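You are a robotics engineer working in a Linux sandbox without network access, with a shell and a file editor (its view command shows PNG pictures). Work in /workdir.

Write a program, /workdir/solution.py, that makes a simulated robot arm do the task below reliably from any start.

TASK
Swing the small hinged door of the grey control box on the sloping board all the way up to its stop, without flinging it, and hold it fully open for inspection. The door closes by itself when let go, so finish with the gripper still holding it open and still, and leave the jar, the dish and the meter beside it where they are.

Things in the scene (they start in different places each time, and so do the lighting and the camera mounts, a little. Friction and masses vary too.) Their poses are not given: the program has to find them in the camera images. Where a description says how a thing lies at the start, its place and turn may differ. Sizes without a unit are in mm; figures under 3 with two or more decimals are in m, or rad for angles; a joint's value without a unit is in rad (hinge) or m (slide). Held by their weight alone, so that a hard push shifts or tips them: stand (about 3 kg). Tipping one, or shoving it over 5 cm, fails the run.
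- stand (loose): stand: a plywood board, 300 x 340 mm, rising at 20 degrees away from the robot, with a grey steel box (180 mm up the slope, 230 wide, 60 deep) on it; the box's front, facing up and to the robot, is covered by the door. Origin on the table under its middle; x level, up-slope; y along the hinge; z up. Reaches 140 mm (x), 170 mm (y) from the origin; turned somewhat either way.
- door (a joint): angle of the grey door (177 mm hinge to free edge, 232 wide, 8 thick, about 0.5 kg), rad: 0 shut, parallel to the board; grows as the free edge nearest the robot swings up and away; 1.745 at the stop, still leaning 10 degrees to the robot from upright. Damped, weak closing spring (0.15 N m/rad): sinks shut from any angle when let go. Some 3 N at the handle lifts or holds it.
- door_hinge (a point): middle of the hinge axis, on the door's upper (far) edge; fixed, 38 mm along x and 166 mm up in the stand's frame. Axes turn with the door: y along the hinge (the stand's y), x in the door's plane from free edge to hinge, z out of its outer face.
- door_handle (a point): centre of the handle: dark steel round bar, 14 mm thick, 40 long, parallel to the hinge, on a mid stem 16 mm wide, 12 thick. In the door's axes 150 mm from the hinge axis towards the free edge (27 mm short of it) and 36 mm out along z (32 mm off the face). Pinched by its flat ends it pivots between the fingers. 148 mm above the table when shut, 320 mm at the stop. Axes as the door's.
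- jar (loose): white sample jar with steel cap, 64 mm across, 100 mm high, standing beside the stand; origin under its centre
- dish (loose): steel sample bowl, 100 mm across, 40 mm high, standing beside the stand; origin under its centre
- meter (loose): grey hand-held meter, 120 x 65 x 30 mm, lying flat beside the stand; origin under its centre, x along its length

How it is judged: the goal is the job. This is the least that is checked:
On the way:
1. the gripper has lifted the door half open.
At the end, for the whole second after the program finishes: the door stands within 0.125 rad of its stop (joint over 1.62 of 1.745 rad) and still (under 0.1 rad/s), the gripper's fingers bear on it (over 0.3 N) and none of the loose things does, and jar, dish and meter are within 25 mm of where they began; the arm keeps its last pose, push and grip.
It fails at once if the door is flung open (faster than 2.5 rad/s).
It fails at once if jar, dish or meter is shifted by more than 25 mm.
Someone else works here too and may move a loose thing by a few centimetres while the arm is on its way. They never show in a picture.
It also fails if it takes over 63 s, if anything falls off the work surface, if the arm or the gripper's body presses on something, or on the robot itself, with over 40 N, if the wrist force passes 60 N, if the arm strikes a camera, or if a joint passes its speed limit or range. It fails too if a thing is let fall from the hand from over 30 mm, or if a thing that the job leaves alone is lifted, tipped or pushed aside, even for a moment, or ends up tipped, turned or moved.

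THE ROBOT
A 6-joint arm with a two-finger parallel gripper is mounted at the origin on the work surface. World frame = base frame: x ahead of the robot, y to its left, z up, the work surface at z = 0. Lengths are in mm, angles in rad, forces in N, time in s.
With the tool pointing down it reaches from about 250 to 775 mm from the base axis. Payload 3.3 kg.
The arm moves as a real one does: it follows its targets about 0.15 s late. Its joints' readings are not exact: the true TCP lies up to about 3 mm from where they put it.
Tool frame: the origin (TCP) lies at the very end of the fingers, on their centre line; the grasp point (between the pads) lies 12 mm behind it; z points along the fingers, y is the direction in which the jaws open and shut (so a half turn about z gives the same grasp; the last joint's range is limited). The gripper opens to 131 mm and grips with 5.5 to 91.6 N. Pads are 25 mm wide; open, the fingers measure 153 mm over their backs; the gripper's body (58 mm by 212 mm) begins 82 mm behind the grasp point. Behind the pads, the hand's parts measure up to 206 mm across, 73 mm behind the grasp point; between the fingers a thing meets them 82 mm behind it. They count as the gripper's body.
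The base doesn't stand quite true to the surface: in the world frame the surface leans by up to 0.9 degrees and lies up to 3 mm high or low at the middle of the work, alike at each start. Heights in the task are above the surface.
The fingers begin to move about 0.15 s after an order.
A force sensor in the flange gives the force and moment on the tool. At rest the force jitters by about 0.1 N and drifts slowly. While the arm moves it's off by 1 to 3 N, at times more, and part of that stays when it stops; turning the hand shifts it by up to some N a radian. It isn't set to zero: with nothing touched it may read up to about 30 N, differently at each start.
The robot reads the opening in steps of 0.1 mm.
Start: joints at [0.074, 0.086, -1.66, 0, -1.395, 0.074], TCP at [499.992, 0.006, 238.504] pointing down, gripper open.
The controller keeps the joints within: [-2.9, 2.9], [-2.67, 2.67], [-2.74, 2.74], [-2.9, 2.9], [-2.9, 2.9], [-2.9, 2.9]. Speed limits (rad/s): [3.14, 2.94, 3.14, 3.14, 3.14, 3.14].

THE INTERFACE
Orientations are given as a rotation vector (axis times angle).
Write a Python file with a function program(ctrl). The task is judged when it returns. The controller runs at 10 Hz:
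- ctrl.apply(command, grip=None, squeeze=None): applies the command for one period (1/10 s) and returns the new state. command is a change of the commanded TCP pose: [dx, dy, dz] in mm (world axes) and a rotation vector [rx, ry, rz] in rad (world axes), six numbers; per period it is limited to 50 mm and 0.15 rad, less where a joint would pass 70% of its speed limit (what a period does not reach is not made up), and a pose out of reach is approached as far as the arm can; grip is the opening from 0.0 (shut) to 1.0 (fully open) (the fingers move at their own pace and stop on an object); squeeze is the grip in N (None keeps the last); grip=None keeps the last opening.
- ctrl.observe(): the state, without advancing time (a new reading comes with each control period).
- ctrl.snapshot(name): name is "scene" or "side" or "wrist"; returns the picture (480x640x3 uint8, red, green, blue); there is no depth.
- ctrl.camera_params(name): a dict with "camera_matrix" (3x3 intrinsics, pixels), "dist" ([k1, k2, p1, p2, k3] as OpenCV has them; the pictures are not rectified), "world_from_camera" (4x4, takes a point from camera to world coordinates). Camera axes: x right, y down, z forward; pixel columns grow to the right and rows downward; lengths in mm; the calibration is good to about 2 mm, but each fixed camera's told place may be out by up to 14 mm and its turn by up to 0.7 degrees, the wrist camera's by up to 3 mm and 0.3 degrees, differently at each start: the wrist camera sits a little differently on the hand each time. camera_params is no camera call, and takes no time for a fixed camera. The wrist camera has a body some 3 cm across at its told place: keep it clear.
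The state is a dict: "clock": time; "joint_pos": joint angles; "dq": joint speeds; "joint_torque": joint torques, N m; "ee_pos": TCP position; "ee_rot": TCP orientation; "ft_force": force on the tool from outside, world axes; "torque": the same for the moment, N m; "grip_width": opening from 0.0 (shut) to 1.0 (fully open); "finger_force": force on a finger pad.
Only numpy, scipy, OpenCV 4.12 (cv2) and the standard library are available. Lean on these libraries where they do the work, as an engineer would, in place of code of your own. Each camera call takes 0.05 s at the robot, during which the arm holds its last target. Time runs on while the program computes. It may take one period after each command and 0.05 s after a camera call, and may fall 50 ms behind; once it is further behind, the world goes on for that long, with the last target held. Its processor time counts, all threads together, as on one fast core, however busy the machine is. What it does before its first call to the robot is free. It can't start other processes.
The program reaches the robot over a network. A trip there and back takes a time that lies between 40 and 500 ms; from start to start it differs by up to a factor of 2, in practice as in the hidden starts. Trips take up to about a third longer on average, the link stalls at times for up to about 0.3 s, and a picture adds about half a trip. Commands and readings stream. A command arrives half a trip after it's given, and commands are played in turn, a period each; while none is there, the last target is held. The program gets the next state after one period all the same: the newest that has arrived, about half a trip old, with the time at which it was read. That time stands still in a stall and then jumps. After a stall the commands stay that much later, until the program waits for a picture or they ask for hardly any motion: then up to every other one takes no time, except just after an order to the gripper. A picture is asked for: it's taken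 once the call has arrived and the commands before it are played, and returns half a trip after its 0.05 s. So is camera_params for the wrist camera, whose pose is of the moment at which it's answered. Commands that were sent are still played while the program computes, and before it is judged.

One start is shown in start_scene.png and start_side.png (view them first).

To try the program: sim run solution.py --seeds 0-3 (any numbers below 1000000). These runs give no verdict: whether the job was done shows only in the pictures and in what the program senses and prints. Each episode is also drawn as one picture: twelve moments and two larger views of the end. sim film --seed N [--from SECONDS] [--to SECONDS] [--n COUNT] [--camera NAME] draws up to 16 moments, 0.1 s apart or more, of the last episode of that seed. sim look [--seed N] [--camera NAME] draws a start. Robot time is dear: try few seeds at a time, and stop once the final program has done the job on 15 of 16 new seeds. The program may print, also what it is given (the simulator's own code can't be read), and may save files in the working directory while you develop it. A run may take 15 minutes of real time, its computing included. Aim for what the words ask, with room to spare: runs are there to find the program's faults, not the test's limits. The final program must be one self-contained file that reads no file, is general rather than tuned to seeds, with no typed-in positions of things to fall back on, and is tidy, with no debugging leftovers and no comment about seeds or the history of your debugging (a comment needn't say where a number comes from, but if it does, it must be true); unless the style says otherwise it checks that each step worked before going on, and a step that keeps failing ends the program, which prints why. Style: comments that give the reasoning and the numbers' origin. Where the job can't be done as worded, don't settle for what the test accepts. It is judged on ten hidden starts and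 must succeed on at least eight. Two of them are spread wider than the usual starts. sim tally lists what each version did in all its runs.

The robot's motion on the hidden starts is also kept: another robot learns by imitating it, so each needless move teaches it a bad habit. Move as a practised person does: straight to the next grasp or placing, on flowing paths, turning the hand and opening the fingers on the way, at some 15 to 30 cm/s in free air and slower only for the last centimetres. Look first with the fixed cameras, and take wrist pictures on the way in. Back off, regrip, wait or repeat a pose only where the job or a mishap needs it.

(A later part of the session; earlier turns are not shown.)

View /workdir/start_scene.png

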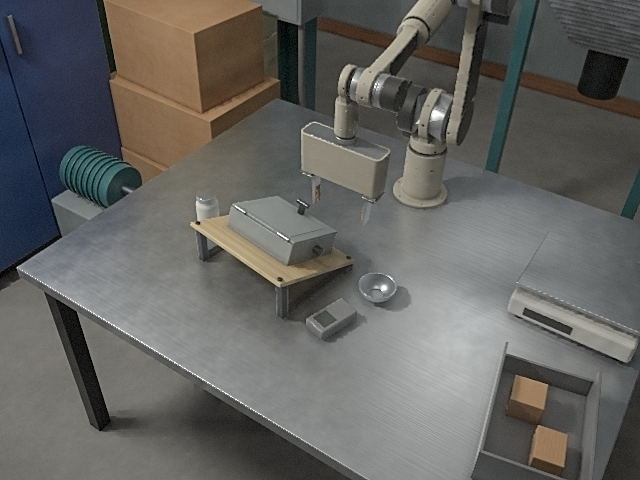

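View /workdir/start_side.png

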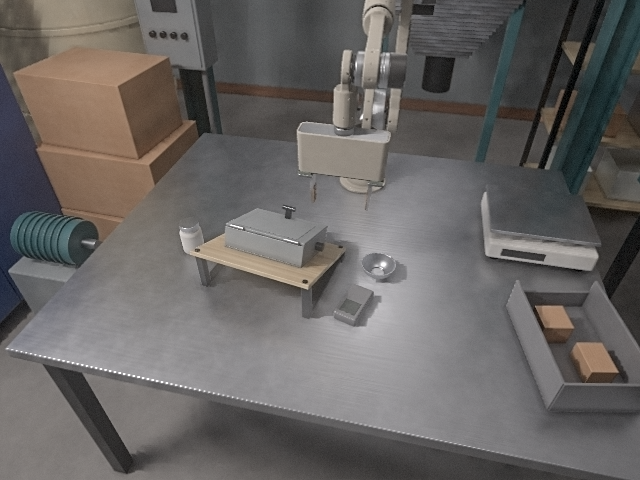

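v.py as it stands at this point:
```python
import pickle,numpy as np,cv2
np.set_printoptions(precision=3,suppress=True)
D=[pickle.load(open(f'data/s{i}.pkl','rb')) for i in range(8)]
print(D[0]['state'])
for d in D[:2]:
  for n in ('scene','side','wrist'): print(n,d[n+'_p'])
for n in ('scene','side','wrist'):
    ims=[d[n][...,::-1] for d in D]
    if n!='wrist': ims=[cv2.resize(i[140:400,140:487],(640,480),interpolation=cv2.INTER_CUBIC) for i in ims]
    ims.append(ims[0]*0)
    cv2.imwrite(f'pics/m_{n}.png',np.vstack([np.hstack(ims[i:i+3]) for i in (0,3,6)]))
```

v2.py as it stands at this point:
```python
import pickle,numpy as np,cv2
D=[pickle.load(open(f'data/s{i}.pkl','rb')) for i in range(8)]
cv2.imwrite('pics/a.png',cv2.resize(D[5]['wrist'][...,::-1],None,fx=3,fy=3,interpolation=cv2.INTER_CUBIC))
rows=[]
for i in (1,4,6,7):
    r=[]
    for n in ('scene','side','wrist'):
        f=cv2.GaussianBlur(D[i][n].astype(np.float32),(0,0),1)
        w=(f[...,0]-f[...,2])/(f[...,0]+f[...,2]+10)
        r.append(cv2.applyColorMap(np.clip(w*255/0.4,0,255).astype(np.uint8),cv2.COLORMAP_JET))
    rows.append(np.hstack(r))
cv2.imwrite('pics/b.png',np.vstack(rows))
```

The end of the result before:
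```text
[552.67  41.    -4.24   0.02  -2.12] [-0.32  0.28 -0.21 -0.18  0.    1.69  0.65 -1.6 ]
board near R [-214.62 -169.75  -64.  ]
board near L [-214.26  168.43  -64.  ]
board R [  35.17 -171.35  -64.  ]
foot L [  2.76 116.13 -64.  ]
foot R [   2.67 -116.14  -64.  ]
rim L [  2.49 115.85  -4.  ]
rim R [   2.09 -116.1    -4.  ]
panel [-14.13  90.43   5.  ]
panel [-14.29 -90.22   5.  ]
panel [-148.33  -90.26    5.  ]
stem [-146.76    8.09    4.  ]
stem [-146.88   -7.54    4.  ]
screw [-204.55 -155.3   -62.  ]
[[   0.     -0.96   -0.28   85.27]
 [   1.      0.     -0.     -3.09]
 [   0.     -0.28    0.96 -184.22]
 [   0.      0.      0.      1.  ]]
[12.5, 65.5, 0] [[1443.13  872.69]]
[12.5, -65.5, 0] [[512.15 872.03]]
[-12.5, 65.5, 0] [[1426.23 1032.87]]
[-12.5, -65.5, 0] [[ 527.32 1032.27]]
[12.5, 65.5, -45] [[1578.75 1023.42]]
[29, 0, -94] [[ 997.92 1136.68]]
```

```bash
cd /workdir; cat > vision_part.py <<'E'
"""Open the control box's door to its stop and hold it there.

1. The fixed cameras find the plywood board, and so the stand, to about a centimetre.
2. The hand goes over the handle; a wrist picture on the way in gives the pose exactly.
3. The fingers pinch the bar by its flat ends.  It pivots there, so the hand can keep
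   pointing down while it carries the bar round the hinge.
4. The swing slows down before the stop and ends leaning lightly on it.

Units: mm, rad, N, s.
"""
import itertools

import cv2
import numpy as np
from scipy.ndimage import gaussian_filter1d, map_coordinates
from scipy.optimize import least_squares, minimize
from scipy.spatial.transform import Rotation

# ---------------------------------------------------------------- the stand
# Model frame: the axes of the shut door, at the hinge (x up the slope, y along the
# hinge, z out of the face).  Sizes are the task's unless marked "measured", which were
# read off wrist pictures.
SLOPE = np.radians(20)
STOP = 1.745
HANDLE = np.array([-150.0, 0.0, 36.0])
HANDLE_HEIGHT = 148.0
BAR_RADIUS, BAR_LENGTH = 7.0, 40.0
FACE = 4.0                                  # the bar is 36 off the axis, 32 off the face
DOOR_EDGE, DOOR_HALF = -177.0, 116.0
BOARD_TOP, BOARD_HALF = -64.0, 170.0        # half the door and the 60 deep box lie above it
BOARD_NEAR, BOARD_FAR = -214.0, 86.0        # near edge measured; 300 long
BOX_BACK = 2.5                              # measured


def corners(xs, ys, zs):
    return np.array(list(itertools.product(xs, ys, zs)), float)


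# The board's thickness is a guess by eye; it matters only for the rough fit.
BOARD = corners((BOARD_NEAR, BOARD_FAR), (-BOARD_HALF, BOARD_HALF), (BOARD_TOP - 10, BOARD_TOP))
BOX = corners((DOOR_EDGE, BOX_BACK), (-DOOR_HALF, DOOR_HALF), (BOARD_TOP, FACE))
STEM = corners((HANDLE[0] - 6, HANDLE[0] + 6), (-8, 8), (FACE, HANDLE[2]))
BAR = HANDLE + [[BAR_RADIUS * np.cos(a), y, BAR_RADIUS * np.sin(a)]
                for a in np.arange(16) * np.pi / 8 for y in (-BAR_LENGTH / 2, BAR_LENGTH / 2)]
FULL_OPENING = 131.0


class Failure(Exception):
    """A step did not work; the text says why."""


class Stand:
    """The stand's pose: the shut handle's centre, the turn about z and a small lean."""

    def __init__(self, handle, yaw, lean=(0.0, 0.0)):
        self.handle, self.yaw, self.lean = np.array(handle, float), float(yaw), np.array(lean)
        self.axes = (Rotation.from_rotvec([*lean, 0])
                     * Rotation.from_euler("yz", [-SLOPE, yaw])).as_matrix()

    def to_world(self, points):
        return (points - HANDLE) @ self.axes.T + self.handle

    def to_model(self, points):
        return (points - self.handle) @ self.axes + HANDLE


# ---------------------------------------------------------------- seeing
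class View:
    """A picture with the calibration and pose of the camera that took it."""

    def __init__(self, image, params, pose=None):
        self.image = image.astype(np.float32)
        self.matrix = np.asarray(params["camera_matrix"], float)
        self.dist = np.asarray(params["dist"], float)
        pose = np.asarray(params["world_from_camera"] if pose is None else pose, float)
        self.axes, self.origin = pose[:3, :3], pose[:3, 3]

    def project(self, points):
        local = (np.reshape(points, (-1, 3)) - self.origin) @ self.axes
        return cv2.projectPoints(local, np.zeros(3), np.zeros(3), self.matrix, self.dist)[0][:, 0]

    def at_height(self, pixel, height):
        """The point at this height that shows at this pixel."""
        x, y = cv2.undistortPoints(np.array([[pixel]], float), self.matrix, self.dist)[0, 0]
        ray = self.axes @ [x, y, 1.0]
        return self.origin + ray * (height - self.origin[2]) / ray[2]

    def paint(self, canvas, points, value, corner=(0, 0)):
        """Fill a convex body's outline, to 1/16 pixel, on a canvas that starts at corner."""
        pixels = np.round(16 * (self.project(points) - corner)).astype(np.int32)
        cv2.fillConvexPoly(canvas, cv2.convexHull(pixels), value, cv2.LINE_8, 4)


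def find_board(view):
    """Rough pose from a fixed camera: (overlap of model and wood, Stand or None)."""
    red, _, blue = cv2.split(cv2.GaussianBlur(view.image, (0, 0), 1))
    warmth = (red - blue) / (red + blue + 10)
    # Most of the picture is grey, so its median is the light's own tint; the plywood
    # measures about 0.1 to 0.2 above that.
    wood = (warmth > np.median(warmth) + 0.075).astype(np.uint8)
    _, labels, stats, centres = cv2.connectedComponentsWithStats(wood)
    best = (0.0, None)
    for label in np.flatnonzero(stats[1:, cv2.CC_STAT_AREA] > 400) + 1:
        # The wood that shows is mostly the board's upper part, some 100 mm up.  Cardboard
        # has the same colour: skip what lies beyond reach, and let the shape decide the rest.
        middle = view.at_height(centres[label], 100.0)
        if not 250 < np.hypot(*middle[:2]) < 1000:
            continue
        left, top, width, height = stats[label, :4]
        x0, y0 = max(left - 40, 0), max(top - 40, 0)
        blob = labels[y0:top + height + 40, x0:left + width + 40] == label

        def stand_at(q):
            # Turning about the wood's middle, some 170 mm behind the handle, keeps place
            # and turn nearly independent in the search.
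            return Stand([q[0] - 170 * np.cos(q[2]), q[1] - 170 * np.sin(q[2]), HANDLE_HEIGHT], q[2])

        def misfit(q):
            stand, canvas = stand_at(q), np.zeros(blob.shape, np.uint8)
            view.paint(canvas, stand.to_world(BOARD), 1, (x0, y0))
            view.paint(canvas, stand.to_world(BOX), 0, (x0, y0))
            return 1 - np.count_nonzero(canvas & blob) / np.count_nonzero(canvas | blob)

        start = min(([*middle[:2], yaw] for yaw in np.radians(range(-75, 76, 15))), key=misfit)
        if misfit(start) > 0.7:
            continue
        simplex = start + np.vstack([np.zeros(3), np.diag([25, 25, 0.12])])
        fit = minimize(misfit, start, method="Nelder-Mead",
                       options={"initial_simplex": simplex, "maxfev": 70})
        if 1 - fit.fun > best[0]:
            best = (1 - fit.fun, stand_at(fit.x))
    return best


def clear_of_hand(view, position, rotation, opening):
    """Mask of the wrist picture's pixels that neither a finger nor the gripper covers."""
    clear = np.ones(view.image.shape[:2], np.uint8)
    # The task's sizes in the tool frame, grown by about 4 mm for the camera's mounting error.
    parts = [corners((-33, 33), (-110, 110), (-110, -92))]
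    parts += [corners((-17, 17), (side * (opening / 2 - 4), side * (opening / 2 + 15)), (-94, 3))
              for side in (-1, 1)]
    parts += [corners((-28, 28), (side * (opening / 2 - 4), side * (opening / 2 + 42)), (-94, -82))
              for side in (-1, 1)]
    for part in parts:
        view.paint(clear, position + rotation.apply(part), 0)
    return clear


def handle_candidates(view, clear, stand):
    """Where the dark T of the handle may be, best match first, in the whole picture."""
    outline = view.project(stand.to_world(np.vstack([BAR, STEM])))
    corner = np.floor(outline.min(0)) - 10
    template = np.ones((np.ceil(outline.max(0)) + 10 - corner).astype(int)[::-1], np.uint8)
    for part in (BAR, STEM):
        view.paint(template, stand.to_world(part), 0, corner)
    # Cut off at the door's grey, so that glare on the table behind the bar doesn't count.
    grey = view.image.mean(2)
    door_grey = np.percentile(grey[clear > 0], 30)
    grey = np.where(clear, np.minimum(grey, door_grey), door_grey).astype(np.float32)
    match = cv2.matchTemplate(grey, template.astype(np.float32), cv2.TM_CCOEFF)
    centre = view.project(stand.handle)[0] - corner
    for _ in range(3):
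        place = cv2.minMaxLoc(match)[3]
        yield view.at_height(place + centre, stand.handle[2])
        cv2.circle(match, place, 30, 0.0, -1)


def model_edges(eye):
    """Short pieces of the outlines seen from eye: their ends, and which are the bar's."""
    lines = [([DOOR_EDGE, side * DOOR_HALF, FACE], [-6, side * DOOR_HALF, FACE], 10) for side in (-1, 1)]
    for side in (-1, 1):
        lines += [([DOOR_EDGE, side * 35, FACE], [DOOR_EDGE, side * DOOR_HALF, FACE], 5),
                  ([BOARD_NEAR, side * BOARD_HALF, BOARD_TOP], [BOARD_FAR, side * BOARD_HALF, BOARD_TOP], 12),
                  ([BOARD_NEAR, side * 125, BOARD_TOP], [BOARD_NEAR, side * BOARD_HALF, BOARD_TOP], 3)]
    lines.append(([BOX_BACK, -110, BOARD_TOP], [BOX_BACK, 110, BOARD_TOP], 8))
    of_stand = sum(count for _, _, count in lines)
    # The round bar's outline lies where the line of sight grazes it.
    sight = (eye - HANDLE) * [1, 0, 1]
    sight *= BAR_RADIUS / np.linalg.norm(sight)
    across, along = np.cross(sight, [0, 1, 0]), np.array([0, BAR_LENGTH / 2, 0])
    lines.append((HANDLE + across - 0.9 * along, HANDLE + across + 0.9 * along, 4))
    for side in (-1, 1):
        end = HANDLE + side * along
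        rim = end + 0.9 * sight * np.sign(BAR_LENGTH / 2 - side * eye[1])
        lines += [(end - across - 0.1 * side * along, end - across - 0.5 * side * along, 1),
                  (rim - 0.6 * across, rim + 0.6 * across, 2)]
    ends = []
    for first, last, count in lines:
        cuts = np.linspace(first, last, count + 1)
        ends += zip(cuts, cuts[1:])
    return np.array(ends), np.arange(len(ends)) >= of_stand


def edge_profiles(view, clear, stand, reach):
    """Colour contrast across each visible piece, up to reach pixels to either side.

    Returns the pieces' model points, pixels, normals, contrasts and is-of-the-bar flags.
    """
    ends, of_bar = model_edges(stand.to_model(view.origin))
    points = ends.mean(1)
    pixels = view.project(stand.to_world(points))
    along = np.diff(view.project(stand.to_world(ends)).reshape(-1, 2, 2), axis=1)[:, 0]
    normals = along[:, ::-1] * [1, -1] / np.linalg.norm(along, axis=1, keepdims=True)
    grid = (pixels[:, None, None] + np.linspace(-0.45, 0.45, 9)[:, None, None] * along[:, None, None]
            + np.arange(-reach - 2, reach + 3)[:, None] * normals[:, None, None])
    flat = grid.reshape(-1, grid.shape[2], 2).astype(np.float32)
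    visible = cv2.remap(clear, flat, None, cv2.INTER_NEAREST).reshape(len(points), -1).all(1)
    beside_door = np.ones_like(clear)
    view.paint(beside_door, stand.to_world(BOX[BOX[:, 2] == FACE] * [1.02, 1.02, 1]), 0)
    visible &= (points[:, 2] > BOARD_TOP + 1) | (map_coordinates(beside_door, pixels.T[::-1], order=0) > 0)
    colours = cv2.remap(view.image, flat, None, cv2.INTER_LINEAR).reshape(*grid.shape[:3], 3).mean(1)
    contrast = np.linalg.norm(gaussian_filter1d(colours, 1.0, axis=1, order=1), axis=2)[:, 2:-2]
    return points[visible], pixels[visible], normals[visible], contrast[visible], of_bar[visible]


def fit_edges(view, clear, stand):
    """Pull the model's outlines on to the picture's edges.  None if they don't agree."""
    for reach in (14, 7, 4):
        points, pixels, normals, contrast, of_bar = edge_profiles(view, clear, stand, reach)
        if len(points) < 16 or of_bar.sum() < 3:
            return None
        rows, peak = np.arange(len(points)), contrast[:, 1:-1].argmax(1) + 1
        before, top, after = (contrast[rows, peak + k] for k in (-1, 0, 1))
        between = np.clip((after - before) / np.maximum(2 * (2 * top - before - after), 1e-6), -1, 1)
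        found = pixels + (peak - reach + between)[:, None] * normals
        weight = np.clip(top / 8, 0, 1)         # faint edges count less

        def errors(q):
            shown = view.project(Stand(q[:3], q[3], q[4:]).to_world(points))
            return ((shown - found) * normals).sum(1)

        # The stand is on the table, which leans by under a degree: 0.005 rad costs as
        # much as a pixel.
        fit = least_squares(lambda q: np.r_[weight * errors(q), q[4:] / 0.005],
                            np.r_[stand.handle, stand.yaw, stand.lean], x_scale=[1, 1, 1, 0.01, 0.01, 0.01],
                            loss="cauchy", f_scale=reach / 4, max_nfev=10)
        stand = Stand(fit.x[:3], fit.x[3], fit.x[4:])
    agree = (np.abs(errors(fit.x)) < 1.5) & (weight > 0.2)
    stand.dbg = (agree.mean(), agree[of_bar].mean(), len(agree), found, agree, errors(fit.x), points)  #DBG
    # Table, joint readings and camera together can put the height out by some 12 mm.
    if agree.mean() > 0.65 and agree[of_bar].mean() >= 0.5 and abs(stand.handle[2] - HANDLE_HEIGHT) < 15:
        return stand
    return None


def find_handle(view, clear, expected):
    """Exact pose from a wrist picture, even if the stand was moved meanwhile; or None."""
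    def edge_support(stand):
        return np.minimum(edge_profiles(view, clear, stand, 8)[3].max(1), 12).sum()

    for handle in handle_candidates(view, clear, expected):
        turns = [Stand(handle, expected.yaw + turn) for turn in np.radians(range(-18, 19, 3))]
        stand = fit_edges(view, clear, max(turns, key=edge_support))
        if stand is not None:
            return stand
    return None
E
cat > t1.py <<'E'
import pickle,time,numpy as np,cv2
from vision_part import *
np.set_printoptions(precision=1,suppress=True)
ims=[]
for i in range(8):
    d=pickle.load(open(f'data/s{i}.pkl','rb')); print(i)
    for n in ('scene','side'):
        t=time.process_time(); o,s=find_board(View(d[n],d[n+'_p'])); print('  ',n,round(o,2),s.handle,round(np.degrees(s.yaw),1),round(time.process_time()-t,2))
    v=View(d['wrist'],d['wrist_p']); st=d['state']
    c=clear_of_hand(v,st['ee_pos'],Rotation.from_rotvec(st['ee_rot']),131)
    t=time.process_time(); f=find_handle(v,c,s)
    im=d['wrist'][...,::-1].copy(); im[c==0]//=2
    if f:
        print('   wrist',f.handle,round(np.degrees(f.yaw),1),np.degrees(f.lean),np.round(f.dbg[:3],2),round(time.process_time()-t,2))
        for p,a in zip(f.dbg[3],f.dbg[4]): cv2.circle(im,tuple(np.round(p).astype(int)),2,(0,255,0) if a else (0,0,255),-1)
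    ims.append(im)
ims.append(im*0)
cv2.imwrite('pics/a.png',np.vstack([np.hstack(ims[i:i+3]) for i in (0,3,6)]))
E
OMP_NUM_THREADS=1 python3 t1.py
```

View /workdir/pics/a.png

```text
0
   scene 0.43 [477.6   2.7 148. ] 34.9 0.05
   side 0.67 [104.9 988.2 148. ] -98.8 0.04
1
   scene 0.68 [500.6  60.6 148. ] -0.5 0.05
   side 0.76 [485.9  49.5 148. ] -1.0 0.03
   wrist [482.   57.7 145. ] -0.2 [-0.  -0.7] [ 0.9  1.  50. ] 0.06
2
   scene 0.85 [449.2   0.3 148. ] -14.6 0.03
   side 0.81 [469.5 -15.7 148. ] -13.0 0.03
3
   scene 0.81 [501.  -6. 148.] -4.3 0.03
   side 0.78 [496.7  -3.5 148. ] -3.4 0.03
   wrist [492.5  -6.7 145.5] -3.1 [ 0.1 -0.8] [ 0.9  0.9 56. ] 0.07
4
   scene 0.79 [466.  -23.2 148. ] -25.7 0.05
   side 0.86 [480.2 -19.9 148. ] -25.0 0.04
   wrist [483.7 -13.2 142.5] -24.3 [ 0.1 -0.9] [ 0.9  1.  47. ] 0.07
5
   scene 0.53 [428.8  28.5 148. ] 0.4 0.03
   side 0.47 [435.7  33.2 148. ] 1.4 0.03
6
   scene 0.7 [451.5 -78.7 148. ] 8.3 0.03
   side 0.73 [444.9 -62.7 148. ] 9.3 0.03
7
   scene 0.85 [417.6 157.9 148. ] -38.3 0.03
   side 0.9 [432.8 141.9 148. ] -37.3 0.04
```

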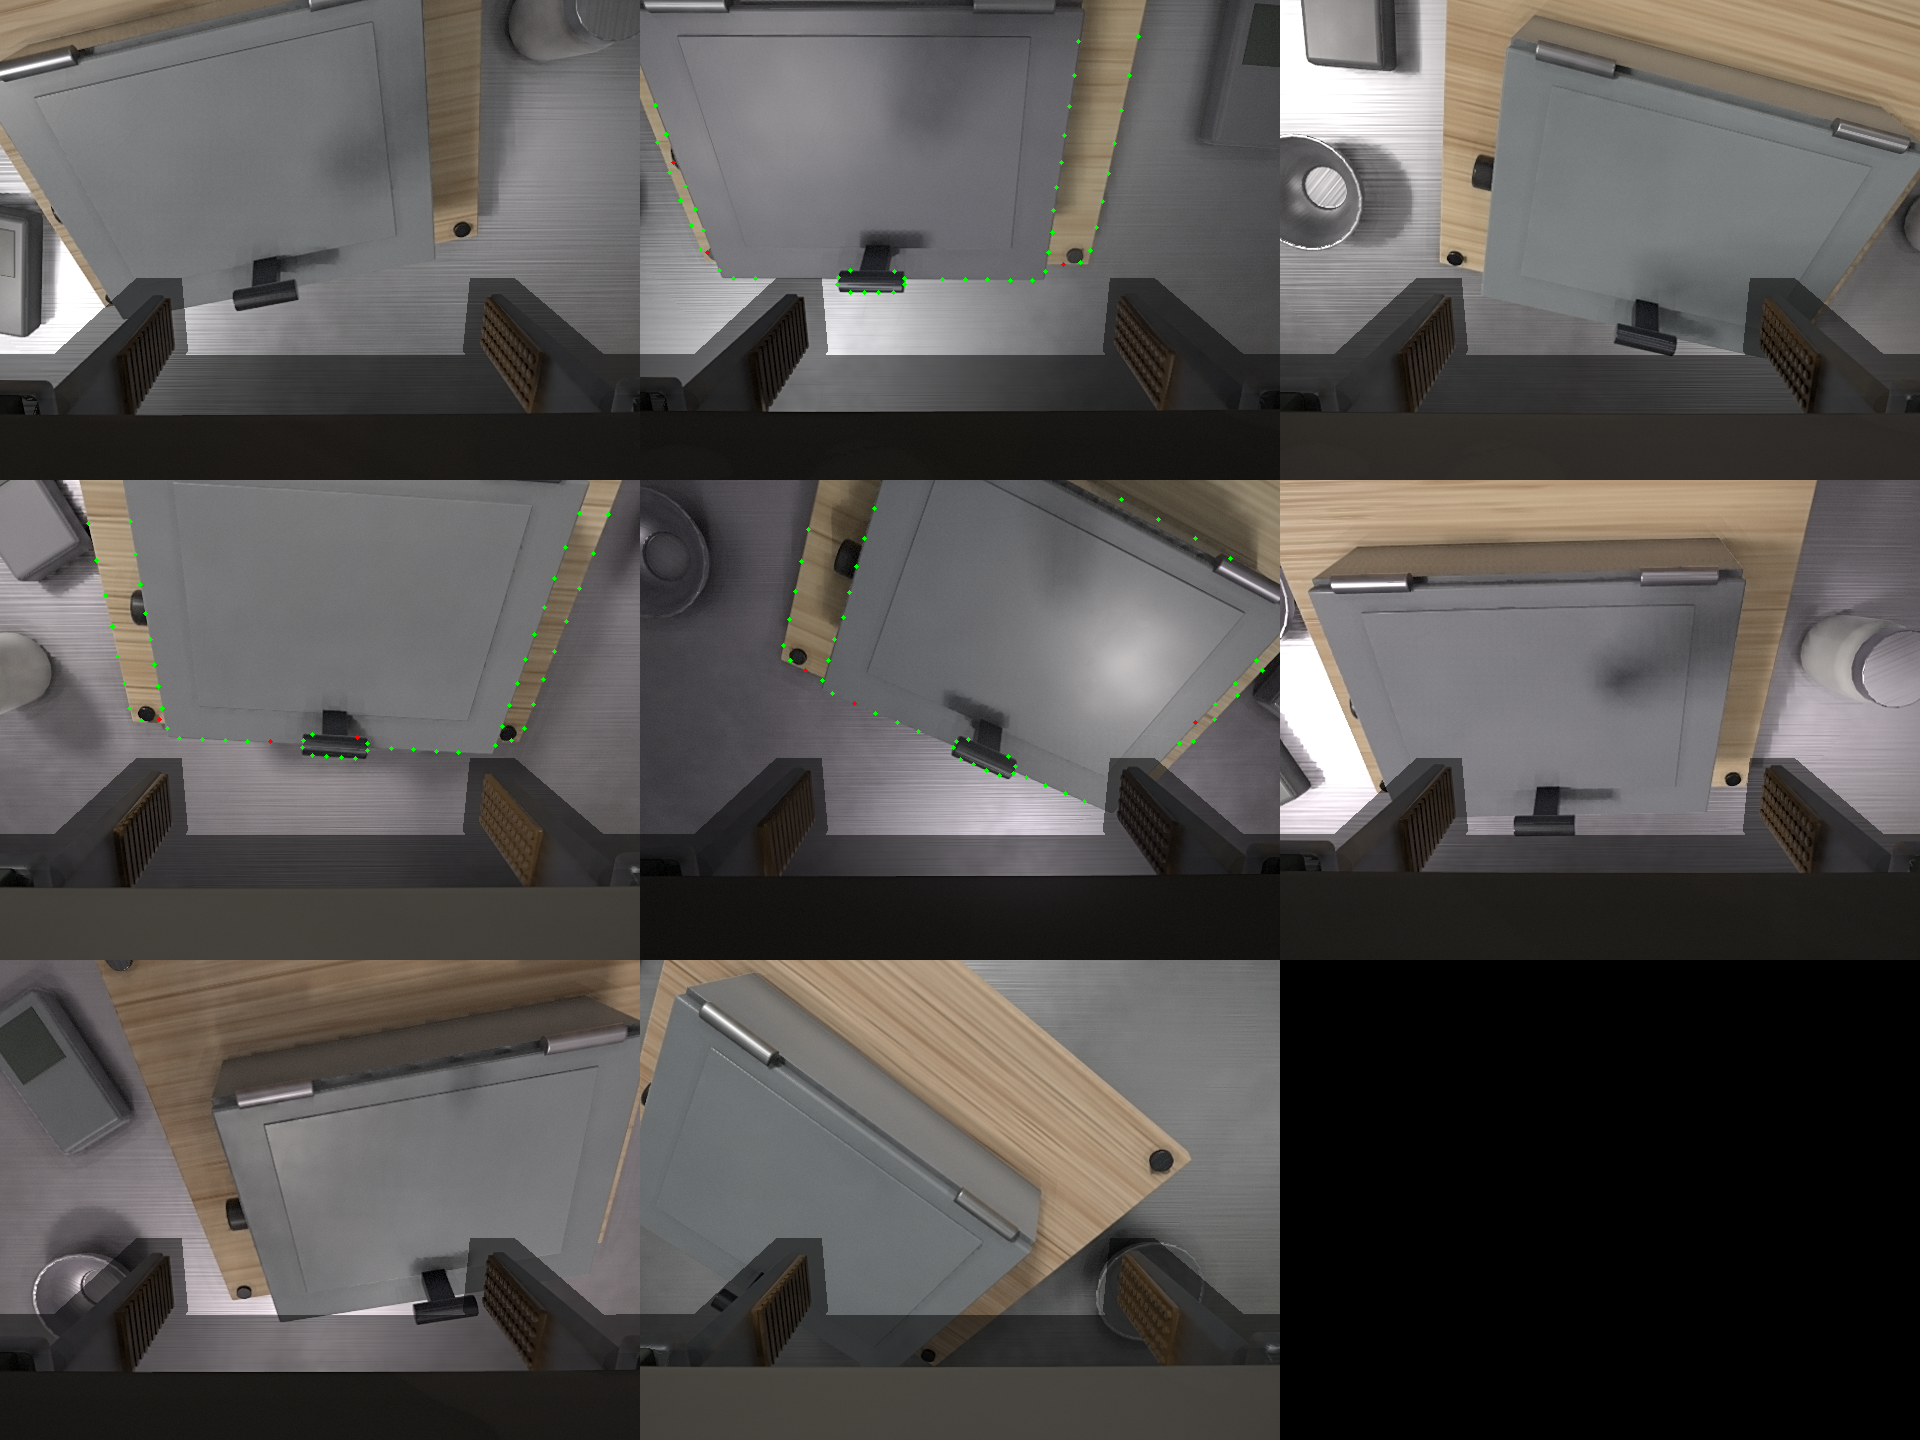

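```bash
cd /workdir; cat > v3.py <<'E'
import pickle,numpy as np,cv2
rows=[]
for i in (0,5,4,6,1):
    d=pickle.load(open(f'data/s{i}.pkl','rb')); r=[]
    for n in ('scene','side'):
        f=cv2.GaussianBlur(d[n].astype(np.float32),(0,0),1)
        w=(f[...,0]-f[...,2])/(f[...,0]+f[...,2]+10); m=np.median(w); print(i,n,m)
        c=f[...,0]-f[...,2]-m*(f[...,0]+f[...,2]+10)
        for im in (np.dstack([(w>m+.075)*255]*3).astype(np.uint8),cv2.applyColorMap(np.clip(c*255/80,0,255).astype(np.uint8),cv2.COLORMAP_JET)):
            r.append(cv2.resize(im[200:380,190:440],None,fx=1.9,fy=1.9))
    rows.append(np.hstack(r))
cv2.imwrite('pics/b.png',np.vstack(rows))
E
python3 v3.py
```

View /workdir/pics/b.png

```text
0 scene -0.0072050537
0 side 0.008751846
5 scene 0.0030490006
5 side 0.0019807753
4 scene -0.0038396283
4 side -8.604788e-06
6 scene 0.009067893
6 side 0.01231884
1 scene -0.002324821
1 side -0.002388696
```

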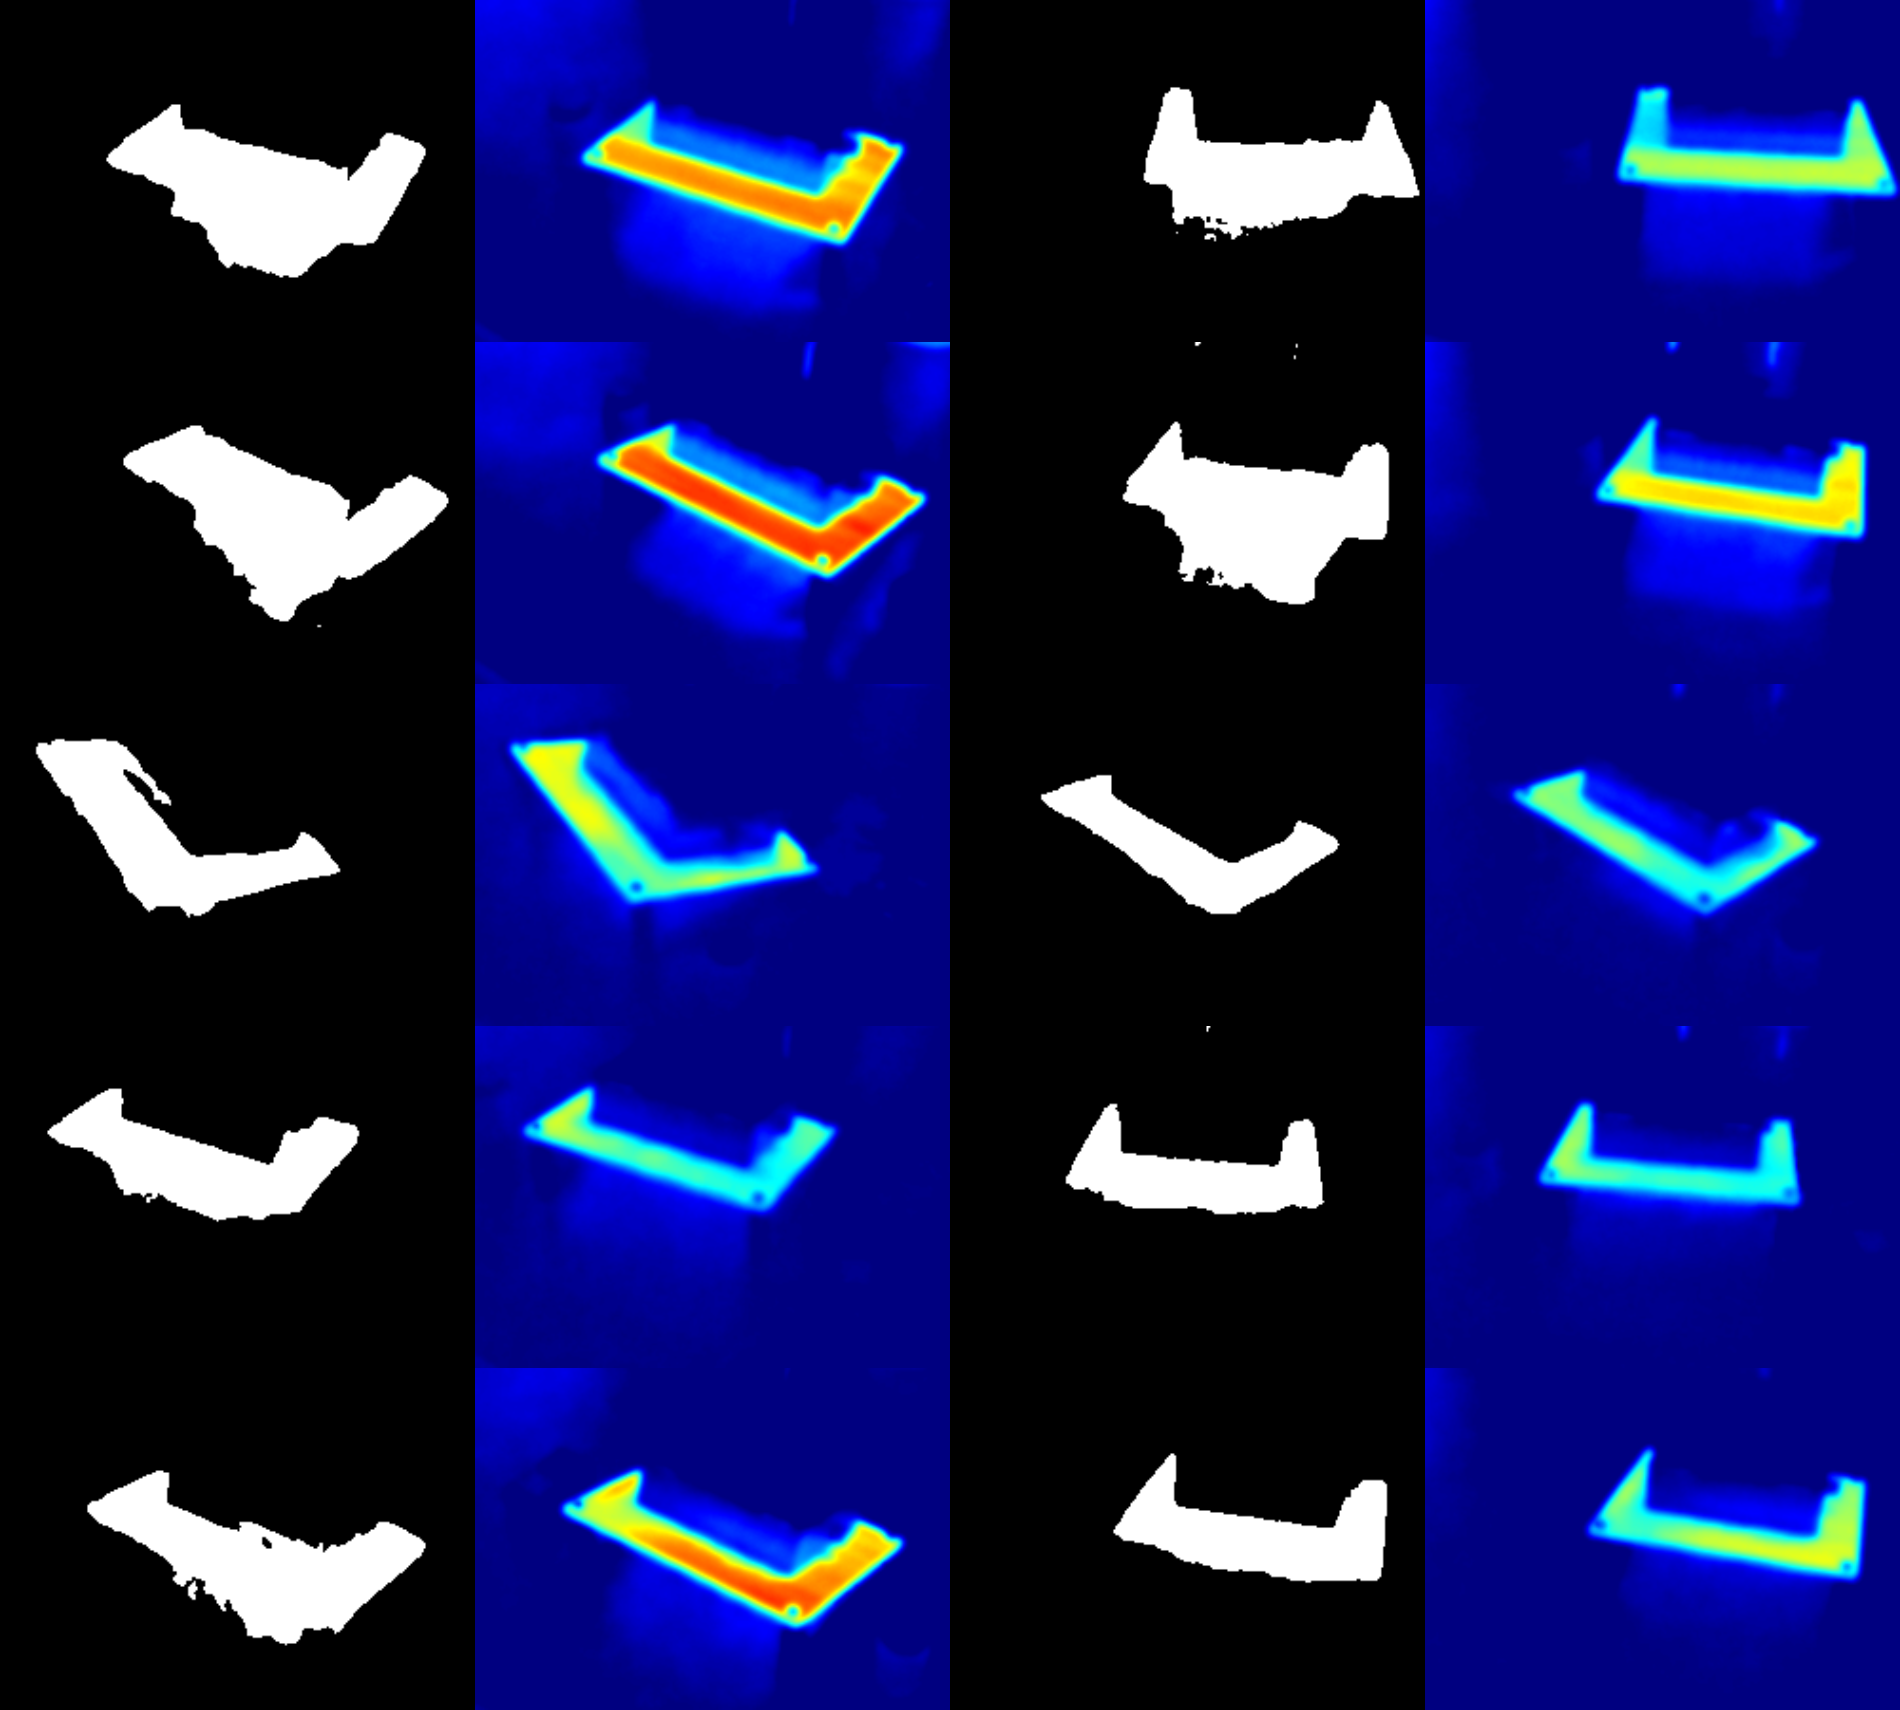

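```bash
cd /workdir; python3 - <<'E'
s=open('vision_part.py').read()
a=s.index("    warmth = (red - blue)"); b=s.index("    best = (0.0, None)")
s=s[:a]+'''    # Most of the picture is grey, so the median ratio is the light's own tint.  Beyond
    # that, the plywood measures some 30 to 65 levels more red than blue.
    warmth = red - blue * np.median((red + 1) / (blue + 1))
    _, labels, stats, centres = cv2.connectedComponentsWithStats((warmth > 16).astype(np.uint8))
'''+s[b:]
s=s.replace('''        blob = labels[y0:top + height + 40, x0:left + width + 40] == label
''','''        window = np.s_[y0:top + height + 40, x0:left + width + 40]
        blob = labels[window] == label
        # The wood's reflections in the box and the table are under half as strong.
        blob &= warmth[window] > 0.5 * np.percentile(warmth[window][blob], 90)
''')
s=s.replace('''        if 1 - fit.fun > best[0]:
''','''        rises_away = np.cos(fit.x[2] - np.arctan2(fit.x[1], fit.x[0])) > 0
        if rises_away and 1 - fit.fun > best[0]:
''')
s=s.replace("corners((-33, 33), (-110, 110), (-110, -92))","corners((-29, 29), (-110, 110), (-110, -94))")
s=s.replace("# The task's sizes in the tool frame, grown by about 4 mm for the camera's mounting error.","# Body, fingers and their carriers in the tool frame; the moving parts are grown by\n    # about 4 mm for the camera's mounting error.")
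open('vision_part.py','w').write(s)
E
OMP_NUM_THREADS=1 python3 t1.py
cat > motion0.py <<'E'

import pickle
LOG=[];PICS=[]
def smooth(n):
    t=np.arange(1,n+1)/n; return t*t*(3-2*t)
class Arm:
    def __init__(s,ctrl):
        s.ctrl=ctrl; s.state=ctrl.observe(); s.p=np.array(s.state['ee_pos']); s.r=Rotation.from_rotvec(s.state['ee_rot']); s.tag=''
    def step(s,p=None,r=None,**k):
        p=s.p if p is None else p; r=s.r if r is None else r
        s.state=s.ctrl.apply(np.r_[p-s.p,(r*s.r.inv()).as_rotvec()],**k); s.p,s.r=p,r
        LOG.append((s.tag,p,s.state))
    def move(s,p,r,n,**k):
        p0,r0=s.p,s.r; w=(r*r0.inv()).as_rotvec()
        for u in smooth(n): s.step(p0+u*(p-p0),Rotation.from_rotvec(u*w)*r0,**k)
def hand(st): return Rotation.from_rotvec([*st.lean,0])*Rotation.from_euler('xz',[np.pi,st.yaw])
def program(ctrl):
    arm=Arm(ctrl); wp=ctrl.camera_params('wrist')
    def pose(st):
        H=np.eye(4);H[:3,:3]=Rotation.from_rotvec(st['ee_rot']).as_matrix();H[:3,3]=st['ee_pos'];return H
    mount=np.linalg.inv(pose(ctrl.observe()))@wp['world_from_camera']
    im=ctrl.snapshot('side'); key=int(im.sum())
    o,st=find_board(View(im,ctrl.camera_params('side'))); print(key,o,st.handle,st.yaw)
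    def look(st,fit=True):
        im=ctrl.snapshot('wrist'); s=ctrl.observe(); v=View(im,wp,pose(s)@mount); PICS.append((im,wp,pose(s)@mount,s))
        if not fit: return
        f=find_handle(v,clear_of_hand(v,s['ee_pos'],Rotation.from_rotvec(s['ee_rot']),s['grip_width']*131),st)
        print(f and (f.handle.round(1),round(f.yaw,4),f.lean.round(4),np.round(f.dbg[:3],2))); return f or st
    arm.tag='hover';arm.move(st.handle+[0,0,35],hand(st),10,grip=90/131);arm.step();arm.step()
    st=look(st)
    arm.tag='down';arm.move(st.handle+[0,0,-15],hand(st),8,grip=70/131);arm.step();arm.step()
    st=look(st)
    arm.tag='close'
    for _ in range(14): arm.step(grip=0,squeeze=15)
    look(st,False)
    p0=arm.p; at=lambda a:p0+st.to_world(Rotation.from_euler('y',a).apply(HANDLE))-st.handle
    for u in smooth(30): arm.tag='%.3f'%(1.66*u);arm.step(at(1.66*u))
    for _ in range(6): arm.step()
    look(st,False)
    for a in np.arange(1.66,1.80,0.007): arm.tag='%.3f'%a;arm.step(at(a))
    for _ in range(8): arm.step()
    look(st,False)
    pickle.dump((LOG,PICS,st.handle,st.yaw,st.lean,p0),open('data/run_%d.pkl'%key,'wb'))
E
cat vision_part.py motion0.py > probe.py; sim run probe.py --seeds 0-1
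```

```text
0
   scene 0.93 [447.  35. 148.] 11.2 0.05
   side 0.91 [464.8  29.3 148. ] 12.4 0.03
   wrist [472.9  36.8 145.1] 11.5 [ 0.2 -0.8] [ 0.9  0.9 51. ] 0.06
1
   scene 0.84 [494.7  57.1 148. ] -0.3 0.04
   side 0.83 [477.4  52.9 148. ] -1.5 0.04
   wrist [482.   57.7 145. ] -0.2 [-0.  -0.7] [ 0.9  1.  50. ] 0.06
2
   scene 0.9 [444.8  -8.2 148. ] -12.8 0.04
   side 0.89 [463.7 -19.6 148. ] -13.5 0.03
3
   scene 0.94 [496.7  -9.  148. ] -3.3 0.04
   side 0.92 [493.2  -2.6 148. ] -3.8 0.03
   wrist [492.5  -6.7 145.5] -3.1 [ 0.1 -0.8] [ 0.9  0.9 56. ] 0.06
4
   scene 0.86 [461.1 -25.3 148. ] -24.4 0.04
   side 0.87 [477.4 -23.8 148. ] -23.6 0.02
   wrist [483.7 -13.2 142.6] -24.3 [ 0.1 -0.8] [ 0.9  1.  47. ] 0.06
5
   scene 0.93 [424.   22.4 148. ] 1.3 0.03
   side 0.89 [426.9  31.1 148. ] 1.9 0.03
6
   scene 0.88 [444.1 -87.3 148. ] 10.5 0.03
   side 0.86 [435.5 -61.5 148. ] 8.7 0.03
7
   scene 0.95 [414.5 156.  148. ] -37.6 0.03
   side 0.95 [427.6 141.7 148. ] -36.9 0.03
seed 0: ran (13.77 s, 0.05 s of it while the program computed)
  peaks (forces smoothed over 0.04 s; joint_speed as a share of its limit): {'wrist_N': 25.54, 'joint_speed': 0.13}
  printed:
    81979685 0.9129528277299974 [464.21509196  30.47596158 148.        ] 0.21047019518144683
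    (array([473.7,  35.7, 145.6]), 0.2042, array([ 0.0035, -0.0097]), array([ 0.94,  0.8 , 50.  ]))
    (array([473.4,  35.1, 146.6]), 0.2282, array([ 0.0162, -0.082 ]), array([ 0.74,  0.9 , 23.  ]))
seed 1: ran (13.52 s, 0.05 s of it while the program computed)
  peaks (forces smoothed over 0.04 s; joint_speed as a share of its limit): {'wrist_N': 11.91, 'joint_speed': 0.13}
  printed:
    77813190 0.8325248914985959 [476.83474152  53.78033177 148.        ] -0.02480242852767
    (array([482. ,  57.1, 145. ]), -0.0072, array([ 0.0028, -0.0131]), array([ 0.96,  1.  , 45.  ]))
    (array([481.7,  56.7, 145.1]), -0.0084, array([ 0.0027, -0.0225]), array([ 0.93,  1.  , 30.  ]))
seed 0 drawn, picture: /workdir/pics/film_10_0.png
seed 1 drawn, picture: /workdir/pics/film_10_1.png
2 run
```

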